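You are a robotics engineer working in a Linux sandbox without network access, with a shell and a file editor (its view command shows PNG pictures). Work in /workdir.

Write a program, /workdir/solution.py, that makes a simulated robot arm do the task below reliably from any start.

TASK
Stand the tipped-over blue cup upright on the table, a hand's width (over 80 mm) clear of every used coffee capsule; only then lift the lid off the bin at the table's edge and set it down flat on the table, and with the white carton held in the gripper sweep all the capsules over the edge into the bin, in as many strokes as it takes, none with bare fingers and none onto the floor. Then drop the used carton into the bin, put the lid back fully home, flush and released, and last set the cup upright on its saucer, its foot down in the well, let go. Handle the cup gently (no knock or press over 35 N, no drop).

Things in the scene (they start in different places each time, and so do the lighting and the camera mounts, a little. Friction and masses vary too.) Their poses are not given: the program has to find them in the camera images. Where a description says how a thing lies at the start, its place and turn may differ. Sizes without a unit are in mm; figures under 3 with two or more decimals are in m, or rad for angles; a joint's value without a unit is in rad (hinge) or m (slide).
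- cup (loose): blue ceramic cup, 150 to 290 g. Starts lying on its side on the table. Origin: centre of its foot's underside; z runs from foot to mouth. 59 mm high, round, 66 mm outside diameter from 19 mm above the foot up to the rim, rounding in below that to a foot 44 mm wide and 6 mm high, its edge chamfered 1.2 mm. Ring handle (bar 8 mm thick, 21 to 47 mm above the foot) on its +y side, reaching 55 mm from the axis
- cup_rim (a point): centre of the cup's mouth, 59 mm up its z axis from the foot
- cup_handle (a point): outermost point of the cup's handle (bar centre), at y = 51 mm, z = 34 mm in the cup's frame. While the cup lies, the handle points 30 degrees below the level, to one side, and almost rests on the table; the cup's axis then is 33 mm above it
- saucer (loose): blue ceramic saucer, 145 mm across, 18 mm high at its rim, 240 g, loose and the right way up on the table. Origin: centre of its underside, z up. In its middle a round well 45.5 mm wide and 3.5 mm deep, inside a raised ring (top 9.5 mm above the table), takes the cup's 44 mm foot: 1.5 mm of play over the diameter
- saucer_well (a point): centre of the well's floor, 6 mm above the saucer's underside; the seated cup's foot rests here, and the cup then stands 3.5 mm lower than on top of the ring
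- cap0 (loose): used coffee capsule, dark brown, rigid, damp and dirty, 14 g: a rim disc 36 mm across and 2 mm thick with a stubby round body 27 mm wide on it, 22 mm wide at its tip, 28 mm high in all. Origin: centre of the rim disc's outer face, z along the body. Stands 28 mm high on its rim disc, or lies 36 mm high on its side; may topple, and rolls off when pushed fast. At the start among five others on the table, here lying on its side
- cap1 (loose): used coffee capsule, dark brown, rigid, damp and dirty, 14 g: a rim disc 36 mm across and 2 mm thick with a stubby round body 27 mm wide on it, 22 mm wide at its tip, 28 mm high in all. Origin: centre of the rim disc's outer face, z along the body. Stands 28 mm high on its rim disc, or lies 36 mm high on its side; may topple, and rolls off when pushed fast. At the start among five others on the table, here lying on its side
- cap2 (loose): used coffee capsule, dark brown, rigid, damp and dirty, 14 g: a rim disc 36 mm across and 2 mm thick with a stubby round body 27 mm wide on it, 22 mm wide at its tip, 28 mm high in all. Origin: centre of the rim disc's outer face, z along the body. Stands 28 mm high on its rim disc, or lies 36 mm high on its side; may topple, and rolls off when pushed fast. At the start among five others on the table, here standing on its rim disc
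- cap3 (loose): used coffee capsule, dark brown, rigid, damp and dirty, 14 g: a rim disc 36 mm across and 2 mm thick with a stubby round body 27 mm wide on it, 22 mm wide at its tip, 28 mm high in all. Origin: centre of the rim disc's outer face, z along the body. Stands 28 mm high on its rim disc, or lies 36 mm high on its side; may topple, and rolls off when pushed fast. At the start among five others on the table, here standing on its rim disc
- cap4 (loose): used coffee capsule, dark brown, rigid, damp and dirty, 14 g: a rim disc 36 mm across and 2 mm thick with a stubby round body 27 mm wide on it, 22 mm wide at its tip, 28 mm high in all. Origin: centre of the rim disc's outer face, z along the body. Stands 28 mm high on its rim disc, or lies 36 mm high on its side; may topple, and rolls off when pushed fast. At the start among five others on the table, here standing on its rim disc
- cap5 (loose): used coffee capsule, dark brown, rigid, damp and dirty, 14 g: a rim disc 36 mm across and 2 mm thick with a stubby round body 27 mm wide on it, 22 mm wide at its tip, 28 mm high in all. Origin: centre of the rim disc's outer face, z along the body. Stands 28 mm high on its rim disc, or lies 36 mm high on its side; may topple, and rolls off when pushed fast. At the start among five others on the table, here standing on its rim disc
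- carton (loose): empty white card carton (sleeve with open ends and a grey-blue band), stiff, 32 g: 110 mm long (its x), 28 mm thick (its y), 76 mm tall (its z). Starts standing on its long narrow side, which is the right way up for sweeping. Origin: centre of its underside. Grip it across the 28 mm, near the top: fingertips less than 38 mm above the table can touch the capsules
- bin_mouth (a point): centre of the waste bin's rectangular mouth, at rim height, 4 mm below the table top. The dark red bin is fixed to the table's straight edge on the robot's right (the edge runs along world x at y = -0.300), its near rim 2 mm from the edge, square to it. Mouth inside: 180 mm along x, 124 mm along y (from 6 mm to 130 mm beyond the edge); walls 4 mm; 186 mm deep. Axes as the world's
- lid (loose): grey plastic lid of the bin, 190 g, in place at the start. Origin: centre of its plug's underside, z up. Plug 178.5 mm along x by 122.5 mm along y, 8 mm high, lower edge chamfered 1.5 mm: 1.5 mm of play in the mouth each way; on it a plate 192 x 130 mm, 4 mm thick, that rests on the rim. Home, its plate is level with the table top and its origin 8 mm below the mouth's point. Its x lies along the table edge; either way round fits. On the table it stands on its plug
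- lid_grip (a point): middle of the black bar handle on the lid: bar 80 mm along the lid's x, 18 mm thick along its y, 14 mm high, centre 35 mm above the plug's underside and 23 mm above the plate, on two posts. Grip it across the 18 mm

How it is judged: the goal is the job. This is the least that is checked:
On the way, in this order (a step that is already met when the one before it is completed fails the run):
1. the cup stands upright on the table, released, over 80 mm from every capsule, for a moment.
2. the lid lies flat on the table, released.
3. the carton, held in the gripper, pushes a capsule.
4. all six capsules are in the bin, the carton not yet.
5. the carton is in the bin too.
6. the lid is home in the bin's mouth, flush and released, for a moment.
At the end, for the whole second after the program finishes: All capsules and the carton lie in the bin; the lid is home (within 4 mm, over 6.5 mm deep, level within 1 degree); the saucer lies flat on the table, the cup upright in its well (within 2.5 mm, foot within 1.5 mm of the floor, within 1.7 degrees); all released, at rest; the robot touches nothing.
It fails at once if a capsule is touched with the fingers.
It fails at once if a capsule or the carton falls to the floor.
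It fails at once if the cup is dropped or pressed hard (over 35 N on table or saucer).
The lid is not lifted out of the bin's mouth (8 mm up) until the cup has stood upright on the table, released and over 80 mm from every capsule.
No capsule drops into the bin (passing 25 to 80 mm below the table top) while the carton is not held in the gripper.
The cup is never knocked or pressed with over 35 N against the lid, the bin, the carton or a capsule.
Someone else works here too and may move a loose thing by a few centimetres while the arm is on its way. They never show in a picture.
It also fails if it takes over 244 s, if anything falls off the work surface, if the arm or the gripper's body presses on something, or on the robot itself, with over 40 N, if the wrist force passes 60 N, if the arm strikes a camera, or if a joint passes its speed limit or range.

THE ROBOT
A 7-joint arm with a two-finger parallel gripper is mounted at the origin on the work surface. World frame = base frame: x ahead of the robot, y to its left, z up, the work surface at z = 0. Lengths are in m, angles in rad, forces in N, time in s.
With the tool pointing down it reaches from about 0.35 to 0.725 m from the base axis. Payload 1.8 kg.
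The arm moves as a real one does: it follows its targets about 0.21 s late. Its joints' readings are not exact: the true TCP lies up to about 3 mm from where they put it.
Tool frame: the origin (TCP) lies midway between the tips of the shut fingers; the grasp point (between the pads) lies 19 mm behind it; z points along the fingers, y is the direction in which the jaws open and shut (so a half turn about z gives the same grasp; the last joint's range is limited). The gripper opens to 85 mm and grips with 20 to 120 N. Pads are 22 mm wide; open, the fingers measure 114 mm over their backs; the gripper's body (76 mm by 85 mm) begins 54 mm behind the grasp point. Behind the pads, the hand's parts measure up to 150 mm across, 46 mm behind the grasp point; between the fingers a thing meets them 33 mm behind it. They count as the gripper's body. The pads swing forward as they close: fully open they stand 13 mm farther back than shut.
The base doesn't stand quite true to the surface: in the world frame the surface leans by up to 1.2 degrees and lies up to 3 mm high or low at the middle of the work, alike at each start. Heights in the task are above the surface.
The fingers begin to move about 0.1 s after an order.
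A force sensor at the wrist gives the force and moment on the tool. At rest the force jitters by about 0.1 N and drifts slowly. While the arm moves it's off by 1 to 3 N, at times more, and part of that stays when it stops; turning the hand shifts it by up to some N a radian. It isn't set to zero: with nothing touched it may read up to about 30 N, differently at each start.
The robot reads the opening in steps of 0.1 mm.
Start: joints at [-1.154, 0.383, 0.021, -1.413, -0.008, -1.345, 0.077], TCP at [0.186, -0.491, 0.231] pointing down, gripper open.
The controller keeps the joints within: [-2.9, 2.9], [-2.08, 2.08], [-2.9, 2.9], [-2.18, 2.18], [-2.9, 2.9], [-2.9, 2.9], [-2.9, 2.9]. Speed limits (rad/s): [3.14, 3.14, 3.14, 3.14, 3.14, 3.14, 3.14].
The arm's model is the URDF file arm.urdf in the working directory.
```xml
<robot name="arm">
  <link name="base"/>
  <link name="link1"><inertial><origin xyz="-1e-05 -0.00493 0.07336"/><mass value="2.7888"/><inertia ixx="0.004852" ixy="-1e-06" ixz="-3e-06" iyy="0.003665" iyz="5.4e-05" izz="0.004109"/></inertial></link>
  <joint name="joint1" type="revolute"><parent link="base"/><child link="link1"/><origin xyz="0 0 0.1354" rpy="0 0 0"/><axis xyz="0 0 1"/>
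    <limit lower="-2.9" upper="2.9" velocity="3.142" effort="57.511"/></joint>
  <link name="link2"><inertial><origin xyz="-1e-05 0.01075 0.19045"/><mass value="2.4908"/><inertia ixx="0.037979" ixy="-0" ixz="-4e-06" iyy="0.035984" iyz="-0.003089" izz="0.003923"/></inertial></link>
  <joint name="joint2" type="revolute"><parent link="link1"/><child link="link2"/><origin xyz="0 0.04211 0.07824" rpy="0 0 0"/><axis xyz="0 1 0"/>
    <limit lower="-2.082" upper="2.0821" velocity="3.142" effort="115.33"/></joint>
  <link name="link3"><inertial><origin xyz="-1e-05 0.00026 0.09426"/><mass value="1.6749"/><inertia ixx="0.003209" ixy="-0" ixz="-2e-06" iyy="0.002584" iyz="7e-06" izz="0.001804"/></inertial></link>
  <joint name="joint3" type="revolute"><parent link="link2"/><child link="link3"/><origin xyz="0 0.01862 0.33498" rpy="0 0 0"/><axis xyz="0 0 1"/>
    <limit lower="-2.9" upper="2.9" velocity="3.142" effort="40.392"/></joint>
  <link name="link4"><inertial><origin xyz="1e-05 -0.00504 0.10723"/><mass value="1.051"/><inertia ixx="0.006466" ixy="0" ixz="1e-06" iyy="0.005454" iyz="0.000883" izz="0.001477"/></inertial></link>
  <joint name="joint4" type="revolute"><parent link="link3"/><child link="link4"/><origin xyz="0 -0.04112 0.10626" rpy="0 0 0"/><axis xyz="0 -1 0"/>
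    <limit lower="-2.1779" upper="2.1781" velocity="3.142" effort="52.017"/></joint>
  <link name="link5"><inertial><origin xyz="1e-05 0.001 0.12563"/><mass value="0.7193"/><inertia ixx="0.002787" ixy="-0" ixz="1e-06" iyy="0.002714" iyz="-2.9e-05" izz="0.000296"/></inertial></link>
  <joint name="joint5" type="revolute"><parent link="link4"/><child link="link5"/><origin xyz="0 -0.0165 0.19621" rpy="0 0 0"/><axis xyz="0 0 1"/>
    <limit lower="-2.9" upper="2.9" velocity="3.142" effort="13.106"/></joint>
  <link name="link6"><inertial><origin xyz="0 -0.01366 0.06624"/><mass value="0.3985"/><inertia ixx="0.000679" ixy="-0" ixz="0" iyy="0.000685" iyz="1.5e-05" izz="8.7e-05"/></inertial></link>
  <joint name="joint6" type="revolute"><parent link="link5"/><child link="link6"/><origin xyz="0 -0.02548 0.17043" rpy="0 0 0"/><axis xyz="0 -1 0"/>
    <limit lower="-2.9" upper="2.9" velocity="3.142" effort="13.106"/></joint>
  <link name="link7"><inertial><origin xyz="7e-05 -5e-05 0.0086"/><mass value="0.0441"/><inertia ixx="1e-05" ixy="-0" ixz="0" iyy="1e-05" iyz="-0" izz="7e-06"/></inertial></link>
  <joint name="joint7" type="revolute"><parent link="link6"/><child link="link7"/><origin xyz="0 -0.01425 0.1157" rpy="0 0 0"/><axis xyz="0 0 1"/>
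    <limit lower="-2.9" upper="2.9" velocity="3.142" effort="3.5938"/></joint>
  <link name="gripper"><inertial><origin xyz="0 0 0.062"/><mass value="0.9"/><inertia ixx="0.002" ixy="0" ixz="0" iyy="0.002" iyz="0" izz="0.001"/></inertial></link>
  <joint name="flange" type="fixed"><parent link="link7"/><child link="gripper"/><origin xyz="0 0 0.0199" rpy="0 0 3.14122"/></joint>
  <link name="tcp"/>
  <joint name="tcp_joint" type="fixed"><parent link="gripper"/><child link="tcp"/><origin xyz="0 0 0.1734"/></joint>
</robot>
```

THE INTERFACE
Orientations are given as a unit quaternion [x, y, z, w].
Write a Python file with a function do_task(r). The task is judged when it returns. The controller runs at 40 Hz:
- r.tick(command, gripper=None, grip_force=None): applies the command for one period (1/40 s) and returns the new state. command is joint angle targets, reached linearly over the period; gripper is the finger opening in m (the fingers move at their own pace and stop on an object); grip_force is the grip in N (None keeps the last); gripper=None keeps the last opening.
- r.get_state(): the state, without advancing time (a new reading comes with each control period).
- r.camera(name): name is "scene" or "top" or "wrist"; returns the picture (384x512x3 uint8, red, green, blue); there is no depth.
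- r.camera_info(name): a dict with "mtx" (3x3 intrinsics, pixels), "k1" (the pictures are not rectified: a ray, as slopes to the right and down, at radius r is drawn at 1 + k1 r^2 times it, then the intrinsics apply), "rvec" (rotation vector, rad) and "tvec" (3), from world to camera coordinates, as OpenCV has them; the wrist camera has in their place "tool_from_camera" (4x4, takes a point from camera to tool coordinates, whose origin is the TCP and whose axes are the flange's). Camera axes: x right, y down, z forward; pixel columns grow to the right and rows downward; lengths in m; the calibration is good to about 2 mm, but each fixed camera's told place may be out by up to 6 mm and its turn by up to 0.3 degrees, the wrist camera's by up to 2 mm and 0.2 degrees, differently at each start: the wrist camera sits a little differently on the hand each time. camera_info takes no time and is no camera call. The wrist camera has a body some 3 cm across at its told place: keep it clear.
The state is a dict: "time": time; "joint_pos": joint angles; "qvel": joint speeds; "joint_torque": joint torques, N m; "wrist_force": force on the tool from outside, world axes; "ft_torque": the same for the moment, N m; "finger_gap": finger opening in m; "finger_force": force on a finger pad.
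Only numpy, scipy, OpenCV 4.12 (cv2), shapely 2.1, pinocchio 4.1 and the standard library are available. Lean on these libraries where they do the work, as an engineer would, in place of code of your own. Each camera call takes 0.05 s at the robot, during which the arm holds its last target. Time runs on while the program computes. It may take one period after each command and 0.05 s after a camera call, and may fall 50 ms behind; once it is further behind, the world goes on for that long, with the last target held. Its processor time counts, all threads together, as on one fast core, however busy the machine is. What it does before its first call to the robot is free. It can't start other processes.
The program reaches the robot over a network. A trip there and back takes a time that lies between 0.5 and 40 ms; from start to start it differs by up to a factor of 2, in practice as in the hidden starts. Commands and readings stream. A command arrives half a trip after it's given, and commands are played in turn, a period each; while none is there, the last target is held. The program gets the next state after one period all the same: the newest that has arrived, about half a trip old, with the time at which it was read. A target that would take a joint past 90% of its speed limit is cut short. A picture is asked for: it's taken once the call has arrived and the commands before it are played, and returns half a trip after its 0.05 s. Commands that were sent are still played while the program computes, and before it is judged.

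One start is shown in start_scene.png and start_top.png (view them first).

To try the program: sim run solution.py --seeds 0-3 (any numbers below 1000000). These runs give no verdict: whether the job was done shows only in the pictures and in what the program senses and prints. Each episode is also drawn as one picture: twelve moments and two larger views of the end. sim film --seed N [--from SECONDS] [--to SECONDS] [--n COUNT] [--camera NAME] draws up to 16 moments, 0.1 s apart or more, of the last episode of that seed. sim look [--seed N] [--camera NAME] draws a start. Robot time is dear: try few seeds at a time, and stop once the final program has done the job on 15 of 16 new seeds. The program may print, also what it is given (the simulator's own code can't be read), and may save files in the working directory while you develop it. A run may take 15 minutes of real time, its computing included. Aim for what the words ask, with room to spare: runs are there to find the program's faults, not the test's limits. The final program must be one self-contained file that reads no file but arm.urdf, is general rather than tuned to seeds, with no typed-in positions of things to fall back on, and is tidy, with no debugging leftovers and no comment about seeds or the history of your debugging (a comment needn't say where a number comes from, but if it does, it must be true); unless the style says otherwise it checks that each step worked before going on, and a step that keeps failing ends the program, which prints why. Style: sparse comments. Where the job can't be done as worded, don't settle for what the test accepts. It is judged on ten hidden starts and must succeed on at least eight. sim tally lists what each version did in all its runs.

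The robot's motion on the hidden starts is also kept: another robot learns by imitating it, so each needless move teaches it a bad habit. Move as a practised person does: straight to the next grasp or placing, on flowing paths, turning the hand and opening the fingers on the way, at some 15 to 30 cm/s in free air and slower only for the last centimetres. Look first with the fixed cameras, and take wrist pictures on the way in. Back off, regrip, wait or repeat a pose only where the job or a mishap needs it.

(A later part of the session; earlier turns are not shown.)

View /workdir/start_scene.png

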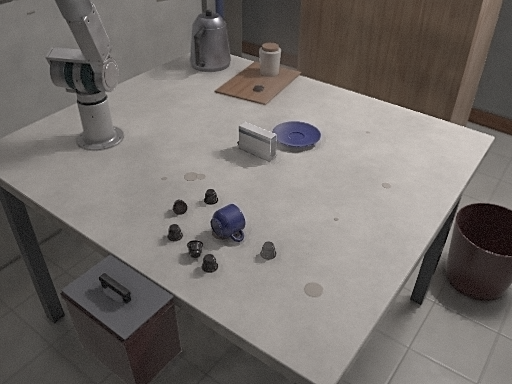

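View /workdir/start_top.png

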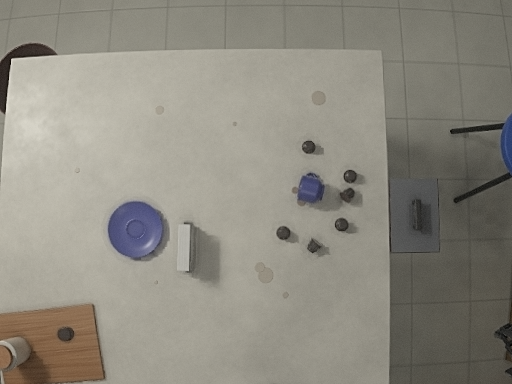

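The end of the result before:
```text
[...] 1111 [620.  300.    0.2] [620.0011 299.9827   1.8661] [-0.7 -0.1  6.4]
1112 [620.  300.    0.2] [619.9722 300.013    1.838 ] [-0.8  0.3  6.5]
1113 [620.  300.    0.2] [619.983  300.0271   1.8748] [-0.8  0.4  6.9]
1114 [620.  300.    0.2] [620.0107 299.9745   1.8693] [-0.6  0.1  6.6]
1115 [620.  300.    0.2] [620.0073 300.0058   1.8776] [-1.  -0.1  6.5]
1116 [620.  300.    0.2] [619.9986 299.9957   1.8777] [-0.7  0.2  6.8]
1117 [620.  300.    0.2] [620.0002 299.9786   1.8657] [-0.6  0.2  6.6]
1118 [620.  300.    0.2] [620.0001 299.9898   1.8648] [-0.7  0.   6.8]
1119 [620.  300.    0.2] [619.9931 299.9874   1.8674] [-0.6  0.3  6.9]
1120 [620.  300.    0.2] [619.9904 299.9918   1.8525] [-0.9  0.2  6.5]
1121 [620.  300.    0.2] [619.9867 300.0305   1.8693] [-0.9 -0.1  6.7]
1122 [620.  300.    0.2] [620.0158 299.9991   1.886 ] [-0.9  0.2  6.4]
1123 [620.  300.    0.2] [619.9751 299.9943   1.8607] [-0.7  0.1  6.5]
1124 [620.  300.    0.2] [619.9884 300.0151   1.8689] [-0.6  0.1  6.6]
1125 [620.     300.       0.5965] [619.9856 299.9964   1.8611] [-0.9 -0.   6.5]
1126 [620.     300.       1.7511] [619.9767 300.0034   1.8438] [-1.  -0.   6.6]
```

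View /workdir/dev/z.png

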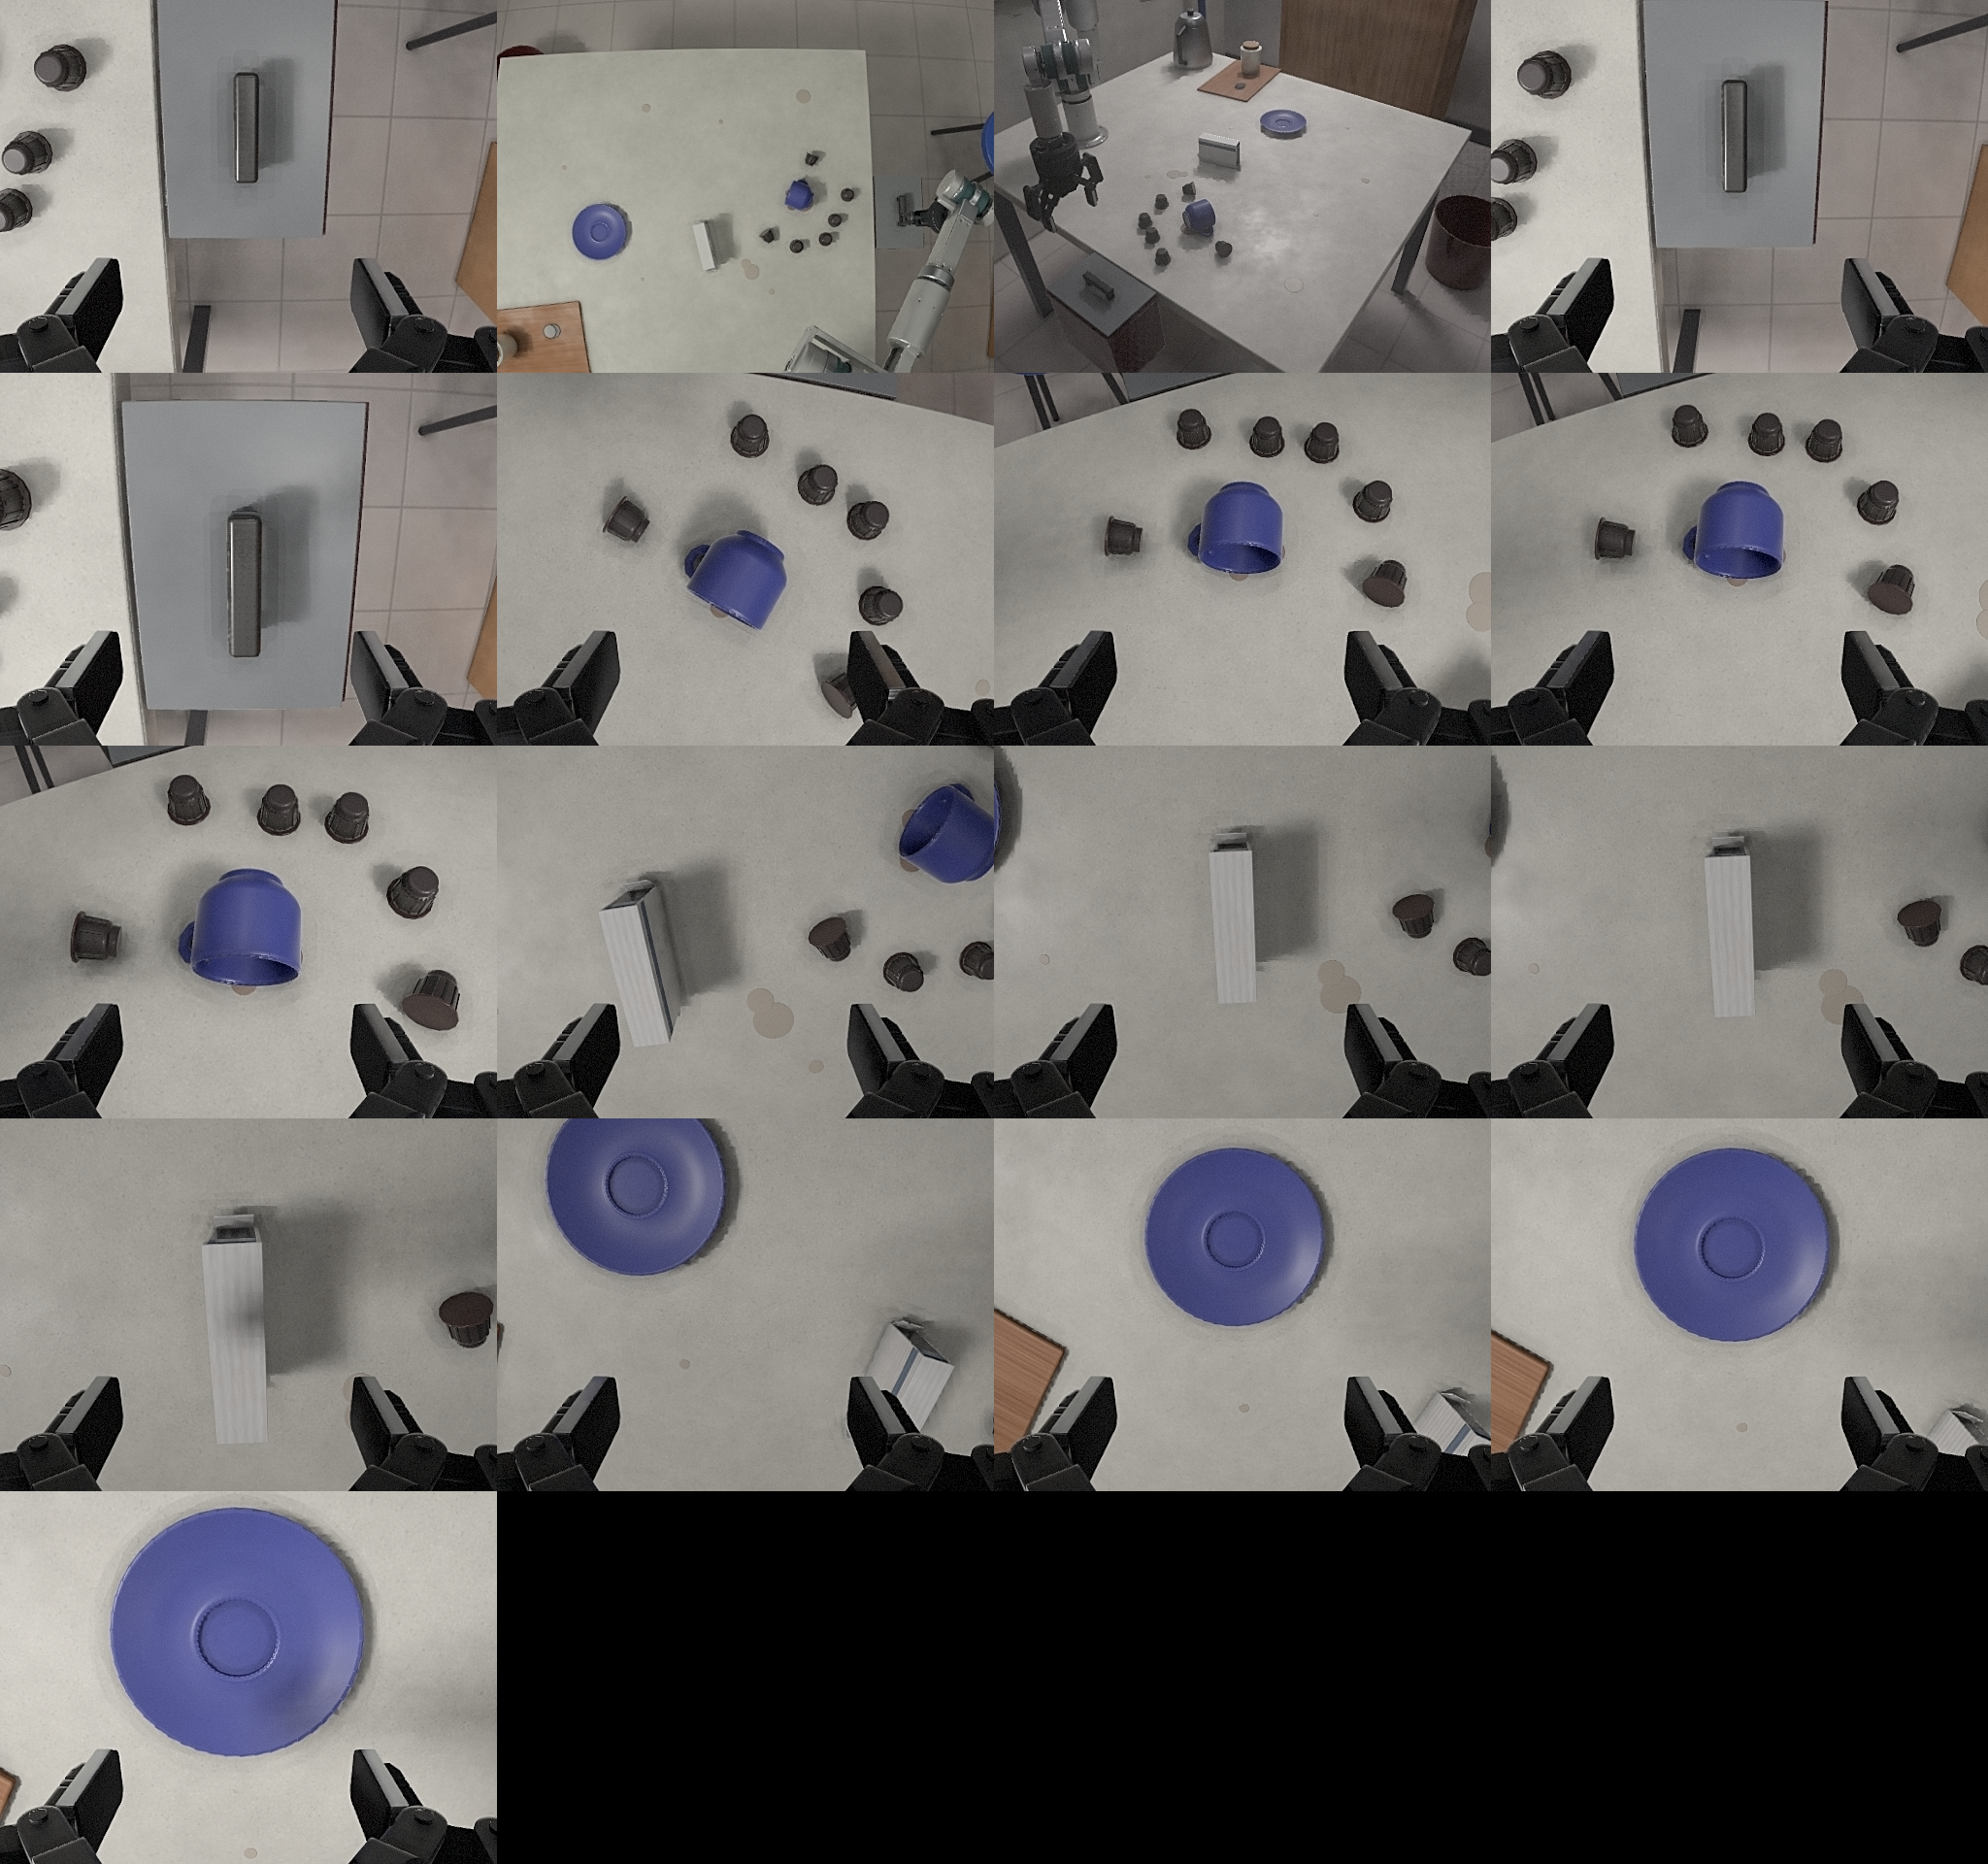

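```bash
cd /workdir; python3 - <<'E'
import numpy as np
P=np.array([(.45,.28,3.27),(.62,.3,2.0),(.68,.08,-1.62),(.55,.08,-.48),(.68,-.22,-6.0),(.42,-.25,-4.18),(.345,-.155,-1.92),(.33,.25,3.92)])
A=np.c_[P[:,:2],np.ones(8)];c=np.linalg.lstsq(A,P[:,2],rcond=None)[0];print(c,(A@c-P[:,2]).round(2))
E
cat > dev/p1_head.py <<'E'
"""Stand the cup up, sweep the capsules into the bin with the carton, close the bin, put the cup on its saucer.

Poses are 4x4 matrices in the table frame: the base frame tipped so that the table top is z = 0.
"""
from collections import deque, namedtuple
from functools import cached_property

import cv2
import numpy as np
import pinocchio as pin
import shapely

cv2.setNumThreads(1)

DT = 1 / 40
UP = np.array([0.0, 0.0, 1.0])
# Table top in the base frame, z = a x + b y + c, measured by touching it with the fingertips.
TABLE_PLANE = (-0.0075, 0.0144, 0.0026)
EDGE_Y = -0.300
REACH = (0.40, 0.715)

CUP_R, CUP_H = 0.033, 0.059
SAUCER_R, SAUCER_H, WELL_Z, RING_Z = 0.0725, 0.018, 0.006, 0.0095
CAPSULE_R, CAPSULE_COUNT = 0.018, 6
CARTON_L, CARTON_W, CARTON_H = 0.110, 0.028, 0.076
PLATE_L, PLATE_W, PLATE_Z = 0.192, 0.130, 0.012
BAR_L, BAR_W, BAR_H, BAR_Z = 0.080, 0.018, 0.014, 0.035
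MOUTH_L, MOUTH_Y, LID_HOME_Z = 0.180, EDGE_Y - 0.068, -0.012


class Failure(Exception):
    """A step cannot be completed."""


# ---------------------------------------------------------------- geometry

def shift(x=0.0, y=0.0, z=0.0):
    pose = np.eye(4)
    pose[:3, 3] = x, y, z
    return pose


def turn(x=0.0, y=0.0, z=0.0):
    pose = np.eye(4)
    pose[:3, :3] = pin.exp3(np.array([x, y, z], float))
    return pose


def flat(x, y, z=0.0, yaw=0.0):
    return shift(x, y, z) @ turn(z=yaw)


def hand_down(x, y, z, yaw):
    return flat(x, y, z, yaw) @ turn(x=np.pi)


def raised(pose, height):
    return shift(z=height) @ pose


def at_height(pose, z):
    return raised(pose, z - pose[2, 3])


def inv(pose):
    return np.linalg.inv(pose)


def apply(pose, points):
    return points @ pose[:3, :3].T + pose[:3, 3]


def yaw_of(pose):
    return np.arctan2(pose[1, 0], pose[0, 0])


def bearing(pose):
    return np.arctan2(pose[1, 3], pose[0, 3])


def nearest_turn(yaw, wanted, period=np.pi):
    return yaw + period * np.round((wanted - yaw) / period)


def distance(a, b):
    return np.linalg.norm(a[:3, 3] - b[:3, 3])


def rotation_between(a, b):
    return pin.log3(b[:3, :3] @ a[:3, :3].T)


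def between(a, b, share):
    pose = turn(*share * rotation_between(a, b)) @ a
    pose[:3, 3] = a[:3, 3] + share * (b[:3, 3] - a[:3, 3])
    return pose


def box(xs, ys, zs):
    return np.array([(x, y, z) for x in xs for y in ys for z in zs], float)


def block(length, width, *heights):
    return box((-length / 2, length / 2), (-width / 2, width / 2), heights)


def lathe(profile, count=48):
    angles = np.linspace(0, 2 * np.pi, count, endpoint=False)
    return np.vstack([np.c_[r * np.cos(angles), r * np.sin(angles), np.full(count, z)] for r, z in profile])


BASE_FROM_TABLE = shift(z=TABLE_PLANE[2]) @ turn(x=TABLE_PLANE[1], y=-TABLE_PLANE[0])
TABLE_FROM_BASE = inv(BASE_FROM_TABLE)

CUP_BODY = lathe([(0.0208, 0), (0.022, 0.0012), (0.0285, 0.0095), (0.0317, 0.014), (CUP_R, 0.019), (CUP_R, CUP_H)])
CUP_HANDLE = apply(shift(0, 0.040, 0.034) @ turn(y=np.pi / 2), lathe([(0.011, -0.004), (0.015, 0), (0.011, 0.004)], 12))
SAUCER_RIM = lathe([(SAUCER_R, SAUCER_H - 0.001)], 90)
CARTON_TOP = block(CARTON_L, CARTON_W, CARTON_H)
CARTON_BODY = block(CARTON_L, CARTON_W, 0, CARTON_H)
LID_PLATE = block(PLATE_L, PLATE_W, PLATE_Z - 0.004, PLATE_Z)
LID_BAR = block(BAR_L, BAR_W, BAR_Z - BAR_H / 2 + 0.002, BAR_Z + BAR_H / 2 - 0.002)


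def lying_cup(x, y, yaw, side):
    """The cup with its middle over (x, y), its mouth towards yaw and its handle to the left (1) or right (-1)."""
    roll = np.radians(-30 if side > 0 else 210)
    return flat(x, y, CUP_R, yaw) @ turn(x=roll) @ turn(y=np.pi / 2) @ shift(z=-CUP_H / 2)


E
cat > dev/p2_vision.py <<'E'
# ---------------------------------------------------------------- vision

class Lens:
    """Turns a camera's pictures into those of an ideal pinhole camera."""
    SIZE = (560, 420)

    def __init__(self, info):
        self.matrix = np.array(info["mtx"], float)
        self.matrix[:2, 2] += 24, 18
        self.maps = cv2.initUndistortRectifyMap(np.array(info["mtx"], float), np.array([info["k1"], 0, 0, 0]),
                                                None, self.matrix, self.SIZE, cv2.CV_32FC1)
        u, v = self.maps
        self.valid = ((u > 3) & (u < 508) & (v > 3) & (v < 380)).astype(np.uint8)

    def view(self, picture, camera_pose):
        image = cv2.remap(picture, *self.maps, cv2.INTER_LINEAR, borderMode=cv2.BORDER_REPLICATE)
        return View(image, self.matrix @ inv(camera_pose)[:3], self.valid.copy())


class View:
    """A picture, its projection matrix and the mask of pixels that nothing known covers."""

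    def __init__(self, image, projection, clear):
        self.image, self.projection, self.clear = image, projection, clear

    @cached_property
    def rgb(self):
        return [c.astype(np.float32) for c in cv2.split(self.image)]

    @cached_property
    def grey(self):
        return sum(self.rgb) / 3

    @cached_property
    def blue(self):
        red, green, blue = self.rgb
        return blue - (red + green) / 2

    @cached_property
    def blue_mask(self):
        return (cv2.blur(self.blue, (3, 3)) > 0.2 * cv2.blur(self.grey, (3, 3)) + 4).astype(np.uint8) & self.clear

    def project(self, points):
        h = points @ self.projection[:, :3].T + self.projection[:, 3]
        return h[..., :2] / np.maximum(h[..., 2:], 1e-3)

    def homography(self, plane):
        return (self.projection @ plane)[:, [0, 1, 3]]

    def on_level(self, pixel, z):
        h = np.linalg.solve(self.homography(shift(z=z)), np.r_[pixel, 1])
        return h[:2] / h[2]

    def cover(self, points, margin=4):
        hull = cv2.convexHull(np.clip(self.project(points), -5000, 5000).astype(np.int32))
        cv2.fillConvexPoly(self.clear, hull, 0)
        cv2.polylines(self.clear, [hull], True, 0, 2 * margin)

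    def from_above(self, channel, plane, half, step):
        """Resample a channel on a square grid, `half` cells each way from the origin of the plane."""
        grid = np.array([[step, 0, -half * step], [0, step, -half * step], [0, 0, 1]])
        return cv2.warpPerspective(channel, self.homography(plane) @ grid, (2 * half + 1,) * 2,
                                   flags=cv2.INTER_LINEAR | cv2.WARP_INVERSE_MAP)

    def outline(self, points, spacing=4):
        """Evenly spaced points on the silhouette of a convex part, with their outward normals in the picture."""
        pixels = self.project(points)
        ring = cv2.convexHull(pixels.astype(np.float32), returnPoints=False)[:, 0]
        ring = np.r_[ring, ring[0]]
        sides = np.diff(pixels[ring], axis=0)
        lengths = np.linalg.norm(sides, axis=1) + 1e-9
        ends = np.cumsum(lengths)
        along = np.arange(0, ends[-1], max(spacing, ends[-1] / 200))
        i = np.searchsorted(ends, along, side="right")
        share = (1 - (ends[i] - along) / lengths[i])[:, None]
        normals = sides[i][:, ::-1] * (1, -1) / lengths[i, None]
        return points[ring[i]] * (1 - share) + points[ring[i + 1]] * share, normals


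# A convex part, the channel in which its outline shows, and whether it is brighter (1), darker (-1) or either (0).
Part = namedtuple("Part", "points channel sign")
CUP_PARTS = [Part(CUP_BODY, "blue", 1)]
SAUCER_PARTS = [Part(SAUCER_RIM, "blue", 1)]
CARTON_PARTS = [Part(CARTON_TOP, "grey", 1)]
LID_PARTS = [Part(LID_PLATE, "grey", 0), Part(LID_BAR, "grey", -1)]


def find_edges(view, part, pose, span):
    """Outline points of a part, their normals, and how far along these (pixels) the picture has the edge."""
    points, normals = view.outline(apply(pose, part.points))
    offsets = np.arange(-span - 1.5, span + 1.6, 0.5)
    samples = (view.project(points)[:, None] + offsets[:, None] * normals[:, None]).astype(np.float32)
    seen = cv2.remap(view.clear, samples, None, cv2.INTER_NEAREST).all(axis=1)
    profile = cv2.remap(getattr(view, part.channel), samples, None, cv2.INTER_LINEAR)
    drop = cv2.blur(profile[:, :-4] - profile[:, 4:], (1, 3))
    drop = drop * part.sign if part.sign else np.abs(drop)
    offsets = offsets[2:-2]
    best = np.argmax((drop * np.exp(-0.5 * (offsets / span) ** 2))[:, 1:-1], axis=1) + 1
    before, peak, after = (drop[np.arange(len(best)), best + k] for k in (-1, 0, 1))
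    fine = np.clip(0.5 * (before - after) / np.minimum(before - 2 * peak + after, -1e-6), -1, 1)
    return points[seen], normals[seen], (offsets[best] + 0.5 * fine)[seen], (peak > 5)[seen]


def fit_outline(view, parts, pose, height_sigma=0.002, yaw_sigma=0.2, spans=(8, 4, 2.5, 2.5)):
    """Slide and turn a pose until the parts' outlines lie on edges. Also returns the share of outline matched."""
    prior = np.diag(np.array([0.05, 0.05, height_sigma, yaw_sigma]) ** -2.0)
    total = np.zeros(4)
    for span in spans:
        points, normals, error, strong = map(np.concatenate, zip(*(find_edges(view, p, pose, span) for p in parts)))
        if strong.sum() < 12:
            return pose, 0.0
        centre = pose[:3, 3]
        motions = [*np.eye(3), np.cross(UP, points - centre)]
        pixels = view.project(points)
        jacobian = np.stack([((view.project(points + 1e-5 * m) - pixels) * normals).sum(1) for m in motions], 1) / 1e-5
        step = np.zeros(4)
        for scale in span * np.array([1, 0.5, 0.25, 0.2]):
            weight = strong / (1 + ((error - jacobian @ step) / scale) ** 2) ** 2
            weighted = jacobian.T * weight
            step = np.linalg.solve(weighted @ jacobian + prior, weighted @ error - prior @ total)
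        total += step
        pose = shift(*centre + step[:3]) @ turn(z=step[3]) @ shift(*-centre) @ pose
    return pose, np.mean(strong & (np.abs(error - jacobian @ step) < 1.2))


def rectangle_score(view, plane, half, step, length, width, sign):
    """For each grid cell, how well a rectangle centred there is backed by edges (at most 1)."""
    a, b = round(length / 2 / step), round(width / 2 / step)
    pad = a + 1
    grey = np.log(view.from_above(view.grey, plane, half + pad, step) + 10)
    slopes = [np.tanh(cv2.Sobel(grey, cv2.CV_32F, *order) * 3) for order in ((1, 0), (0, 1))]
    ends, sides = cv2.blur(slopes[0], (1, 2 * b - 1)), cv2.blur(slopes[1], (2 * a - 1, 1))

    def at(image, dx, dy):
        return image[pad + dy:pad + dy + 2 * half + 1, pad + dx:pad + dx + 2 * half + 1]

    edges = [at(ends, -a, 0), -at(ends, a, 0), at(sides, 0, -b), -at(sides, 0, b)]
    edges = [e * sign if sign else np.abs(e) for e in edges]
    return 0.2 * (edges[0] + edges[1]) + 0.3 * (edges[2] + edges[3])


def search_rectangles(view, rectangles, guess, radius, turns, step=0.002):
    """The level pose near a guess that best explains (length, width, height, sign) rectangles."""
    half, found = round(radius / step), []
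    for angle in turns:
        plane = guess @ turn(z=angle)
        score = sum(rectangle_score(view, raised(plane, z), half, step, length, width, sign)
                    for length, width, z, sign in rectangles) / len(rectangles)
        _, peak, _, (u, v) = cv2.minMaxLoc(score)
        found.append((peak, plane @ shift((u - half) * step, (v - half) * step)))
    return max(found, key=lambda f: f[0])[1]


def track(view, parts, rectangles, guess, sure):
    """Refine a guess; if the thing is not there, search the surroundings. None if it is not found."""
    pose, match = fit_outline(view, parts, guess)
    if match < sure:
        start = search_rectangles(view, rectangles, guess, 0.07, np.radians(np.arange(-32, 33, 4)))
        pose, match = max((pose, match), fit_outline(view, parts, start), key=lambda f: f[1])
    return pose if match > 0.55 else None


CARTON_RECTANGLES = [(CARTON_L, CARTON_W, CARTON_H, 1)]
LID_RECTANGLES = [(PLATE_L, PLATE_W, PLATE_Z, 0), (BAR_L, BAR_W, BAR_Z, -1)]


def track_carton(view, guess):
    return track(view, CARTON_PARTS, CARTON_RECTANGLES, guess, 0.85)


def track_lid(view, guess):
    return track(view, LID_PARTS, LID_RECTANGLES, guess, 0.75)


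def find_carton(top):
    middle = flat(np.mean(REACH), EDGE_Y + 0.4)
    start = search_rectangles(top, CARTON_RECTANGLES, middle, 0.32, np.radians(np.arange(0, 180, 5)), 0.0028)
    pose, match = fit_outline(top, CARTON_PARTS, start, spans=(2.5, 2.5))
    return pose if match > 0.5 else None


def find_lid_on_bin(top):
    step, half = 0.002, 140
    plane = flat(np.mean(REACH), MOUTH_Y, LID_HOME_Z)
    score = sum(rectangle_score(top, raised(plane, z), half, step, length, width, sign)
                for length, width, z, sign in LID_RECTANGLES)
    _, _, _, (u, v) = cv2.minMaxLoc(score[half - 8:half + 9])
    pose, match = fit_outline(top, LID_PARTS, plane @ shift((u - half) * step, (v - 8) * step), 1e-4, 1e-3, (2.5, 2.5))
    return pose if match > 0.4 else None


def blue_blobs(view, z):
    """Blue patches over the table within reach, as (place at height z, area in m2, mask)."""
    _, labels, stats, centres = cv2.connectedComponentsWithStats(view.blue_mask)
    blobs = []
    for i in np.flatnonzero(stats[1:, cv2.CC_STAT_AREA] > 120) + 1:
        place, right, below = (view.on_level(centres[i] + d, z) for d in ((0, 0), (1, 0), (0, 1)))
        area = stats[i, cv2.CC_STAT_AREA] * abs(np.linalg.det([right - place, below - place]))
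        if place[1] > EDGE_Y and np.linalg.norm(place) < 0.85:
            blobs.append((place, area, (labels == i).astype(np.uint8)))
    return blobs


def nearest_blob(view, z, place, areas):
    blobs = [b for b in blue_blobs(view, z) if areas[0] < b[1] < areas[1]]
    if place is not None:
        blobs = [b for b in blobs if np.linalg.norm(b[0] - place) < 0.1]
    return min(blobs, key=lambda b: -b[1] if place is None else np.linalg.norm(b[0] - place), default=None)


def cup_overlap(view, mask, poses):
    """For each pose, the overlap of the cup's silhouette with a blob once their centroids coincide."""
    x, y, w, h = cv2.boundingRect(mask)
    scale = min(1.0, 60 / max(w, h))
    blob = cv2.resize(np.pad(mask[y:y + h, x:x + w], max(w, h) // 3).astype(np.float32), None, fx=scale, fy=scale,
                      interpolation=cv2.INTER_AREA)
    moments = cv2.moments(blob)
    centroid = np.array([moments["m10"], moments["m01"]]) / moments["m00"]
    scores = []
    for pose in poses:
        hulls = [cv2.convexHull((scale * view.project(apply(pose, p))).astype(np.float32))
                 for p in (CUP_BODY[::2], CUP_HANDLE)]
        moments = cv2.moments(hulls[0])
        offset = centroid - np.array([moments["m10"], moments["m01"]]) / moments["m00"]
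        drawn = np.zeros(blob.shape, np.uint8)
        for hull in hulls:
            cv2.fillConvexPoly(drawn, ((hull + offset) * 16).astype(np.int32), 1, shift=4)
        common = (blob * drawn).sum()
        scores.append(common / (blob.sum() + drawn.sum() - common))
    return np.array(scores)


def locate_cup(views, shapes, place=None):
    """Pick the best of the cup's possible poses (given about the origin) and fit it in the first view."""
    blob = nearest_blob(views[0], CUP_H / 2, place, (0.002, 0.009))
    if blob is None:
        return None
    poses = [shift(*blob[0]) @ shape for shape in shapes]
    scores = cup_overlap(views[0], blob[2], poses)
    for view in views[1:]:
        other = nearest_blob(view, CUP_H / 2, blob[0], (0.002, 0.012))
        if other is not None:
            scores += cup_overlap(view, other[2], poses)
    pose = poses[np.argmax(scores)]
    upright = pose[2, 2] > 0.5
    pose, match = fit_outline(views[0], CUP_PARTS, pose, 0.001, 1e-4 if upright else 0.2)
    return pose if match > 0.5 else None


def locate_saucer(view, place=None):
    blob = nearest_blob(view, SAUCER_H, place, (0.009 if place is None else 0.003, 0.022))
    if blob is None:
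        return None
    contour = max(cv2.findContours(blob[2], cv2.RETR_EXTERNAL, cv2.CHAIN_APPROX_NONE)[0], key=len)[:, 0]
    inside = cv2.erode(view.clear, np.ones((7, 7), np.uint8))
    contour = contour[inside[contour[:, 1], contour[:, 0]] > 0]
    if len(contour) < 60:
        return None
    rim = cv2.perspectiveTransform(contour[None].astype(float), np.linalg.inv(view.homography(shift(z=SAUCER_H))))[0]
    centre = np.linalg.lstsq(np.c_[2 * rim, np.ones(len(rim))], (rim ** 2).sum(1), rcond=None)[0][:2]
    pose, match = fit_outline(view, SAUCER_PARTS, shift(*centre), 0.002, 1e-4)
    return pose if match > 0.6 else None


def disc(radius):
    size = int(radius)
    return (np.hypot(*np.mgrid[-size:size + 1, -size:size + 1]) <= radius).astype(np.uint8)


def find_capsules(view, centre, radius):
    """Places of the capsule-sized dark patches on the table in a square about a centre."""
    step = 0.002
    half = round(radius / step)
    plane = shift(*centre, 0.014)
    grey = cv2.GaussianBlur(view.from_above(view.grey, plane, half, step), (3, 3), 0)
    usable = view.from_above(view.clear & (1 - cv2.dilate(view.blue_mask, disc(2))), plane, half, step) > 0
    usable[centre[1] + step * np.arange(-half, half + 1) < EDGE_Y + 0.002] = False
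    table = cv2.morphologyEx(np.where(usable, grey, 0), cv2.MORPH_CLOSE, np.ones((35, 35), np.uint8))
    dark = np.clip((0.68 - grey / np.maximum(table, 1)) / 0.12, 0, 1) * usable
    kernel = disc(0.015 / step).astype(np.float32)
    fill = cv2.GaussianBlur(cv2.filter2D(dark, -1, kernel / kernel.sum(), borderType=cv2.BORDER_CONSTANT), (5, 5), 0)
    found = []
    while len(found) < 2 * CAPSULE_COUNT:
        _, peak, _, cell = cv2.minMaxLoc(fill)
        if peak < 0.55:
            break
        found.append(np.r_[centre + step * (np.array(cell) - half), peak])
        cv2.circle(fill, cell, round(0.027 / step), 0, -1)
    return np.reshape(found, (-1, 3))


E
cat > dev/vt.py <<'E'
import pickle,time,sys,glob
exec(open("dev/p1_head.py").read()+open("dev/p2_vision.py").read())
np.set_printoptions(linewidth=200,precision=1,suppress=True)
def fixed(info,im):
    T=np.eye(4);T[:3,:3]=cv2.Rodrigues(info["rvec"])[0];T[:3,3]=info["tvec"]
    return Lens(info).view(im,TABLE_FROM_BASE@inv(T))
def draw(view,items,s=2):
    im=cv2.resize(view.image[...,::-1],None,fx=s,fy=s,interpolation=cv2.INTER_CUBIC)
    for pts,pose in items:
        if pose is None: continue
        p,n=view.outline(apply(pose,pts),3)
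        for u in view.project(p): cv2.circle(im,tuple(((u+.5)*s-.5).round().astype(int)),0,(0,255,255),1)
    return im
def fmt(p): return "None" if p is None else f"{p[:3,3]*1000} {np.degrees(yaw_of(p)):.1f}"
SH=[lying_cup(0,0,a,s) for a in np.radians(np.arange(0,360,12)) for s in(1,-1)]
if __name__=="__main__":
  out=[]
  for k in range(len(glob.glob("data/start*.pkl"))):
    d=pickle.load(open(f"data/start{k}.pkl","rb"));top=fixed(d["top_info"],d["top"][0]);sc=fixed(d["scene_info"],d["scene"][0])
    t=[time.time()];ca=find_carton(top);t+=[time.time()];lid=find_lid_on_bin(top);t+=[time.time()]
    cup=locate_cup([top,sc],SH);t+=[time.time()];sa=locate_saucer(top);t+=[time.time()];caps=find_capsules(top,cup[:2,3],.25);t+=[time.time()]
    print(k,"carton",fmt(ca),"lid",fmt(lid),"cup",cup[:3,3]*1000,round(np.degrees(np.arctan2(cup[1,2],cup[0,2]))),"sau",fmt(sa),np.diff(t)*1000,caps[:,2]*100)
    it=[(CARTON_TOP,ca),(LID_PLATE,lid),(LID_BAR,lid),(CUP_BODY,cup),(CUP_HANDLE,cup),(SAUCER_RIM,sa)]+[(lathe([(.018,.014)]),shift(*c[:2])) for c in caps]
    out.append(draw(top,it)[240:620,180:980])
  out=out[-10:];cv2.imwrite("dev/z.png",np.vstack([np.hstack(out[i:i+2]) for i in range(0,10,2)]))
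E
python3 dev/vt.py
```

View /workdir/dev/z.png

```text
[-9.03745968 14.39025694  3.32065055] [ 0.01  0.03 -0.05 -0.02  0.01  0.11 -0.11  0.02]
0 carton [420.1 137.2   0.1] 14.0 lid [ 504.5 -364.5  -12. ] -0.0 cup [ 526.3 -124.1   33. ] 63 sau [456.4 414.6  -0.6] -0.0 [337.1  39.6  66.2  16.5  17.3] [98.6 98.4 98.3 98.  96.4 95.4]
1 carton [493.1 136.   -0. ] 19.1 lid [ 518.  -354.4  -12. ] -0.0 cup [572.4 -15.3  33. ] 38 sau [441.3 350.   -0.6] -0.0 [193.6  21.3  57.4  11.9  16.9] [98.8 98.5 98.3 98.3 98.3 98.2 56.2]
2 carton [448.6 139.2  -0. ] 17.4 lid [ 552.  -365.6  -12. ] 0.0 cup [569.3 -74.1  33. ] 35 sau [428.5 305.6  -0.5] -0.0 [194.9  21.2  59.1  12.6  16.9] [99.  98.8 98.6 98.4 97.6 96.2 76.1 55.9 55.8]
3 carton [455.2 216.8   0. ] 40.1 lid [ 481.  -365.6  -12. ] 0.0 cup [529.    4.4  33. ] 34 sau [537.7 373.4  -0.6] 0.0 [196.6  21.9  57.7  11.6  17. ] [97.9 97.7 97.7 97.3 96.6 95.5]
4 carton [462.3 173.4  -0. ] 14.6 lid [ 533.8 -371.7  -12. ] 0.0 cup [599.1 -58.4  33. ] -120 sau [446.3 370.8  -0.5] 0.0 [159.7  19.2  53.7  11.3  14.8] [99.1 98.5 98.5 98.4 97.8 95.8 72.8 64.  63.8 63.1]
5 carton [407.9 221.9  -0. ] 35.3 lid [ 489.2 -364.4  -12. ] 0.0 cup [524.6  23.3  33. ] 36 sau [486.1 380.2  -0.7] -0.0 [156.   18.7  54.   11.8  14.8] [98.8 98.5 98.2 98.  98.  96.  89.9 86.8 67.1 59.8]
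6 carton [422.4 160.3  -0.1] 168.5 lid [ 547.7 -371.4  -12. ] -0.0 cup [597.9 -17.4  33. ] 88 sau [475.4 381.3  -0.5] -0.0 [154.2  18.5  35.8  11.3  14.9] [97.7 97.6 97.5 97.1 92.  89.2]
7 carton [490.6 173.8  -0. ] 36.3 lid [ 515.2 -370.8  -12. ] -0.0 cup [549.9 -69.9  33. ] 42 sau [430.8 305.8  -0.7] -0.0 [157.   18.7  52.6  11.5  14.6] [99.8 98.9 98.8 98.8 98.6 95.4 63.9]
8 carton [449.7 155.7  -0.1] 32.9 lid [ 480.3 -370.   -12. ] 0.0 cup [588.8  40.5  33. ] -143 sau [468.8 332.2  -0.6] -0.0 [157.5  18.9  53.1  11.9  14.7] [98.6 98.6 98.6 97.9 96.9 95.1]
9 carton [456.1 182.6  -0. ] 15.3 lid [ 546.7 -363.8  -12. ] 0.0 cup [636.4 -17.5  33. ] -149 sau [398.9 288.   -0.6] -0.0 [152.9  18.5  52.3  11.7  14.8] [98.7 98.7 98.5 97.9 97.4 93.8 62.4]
```

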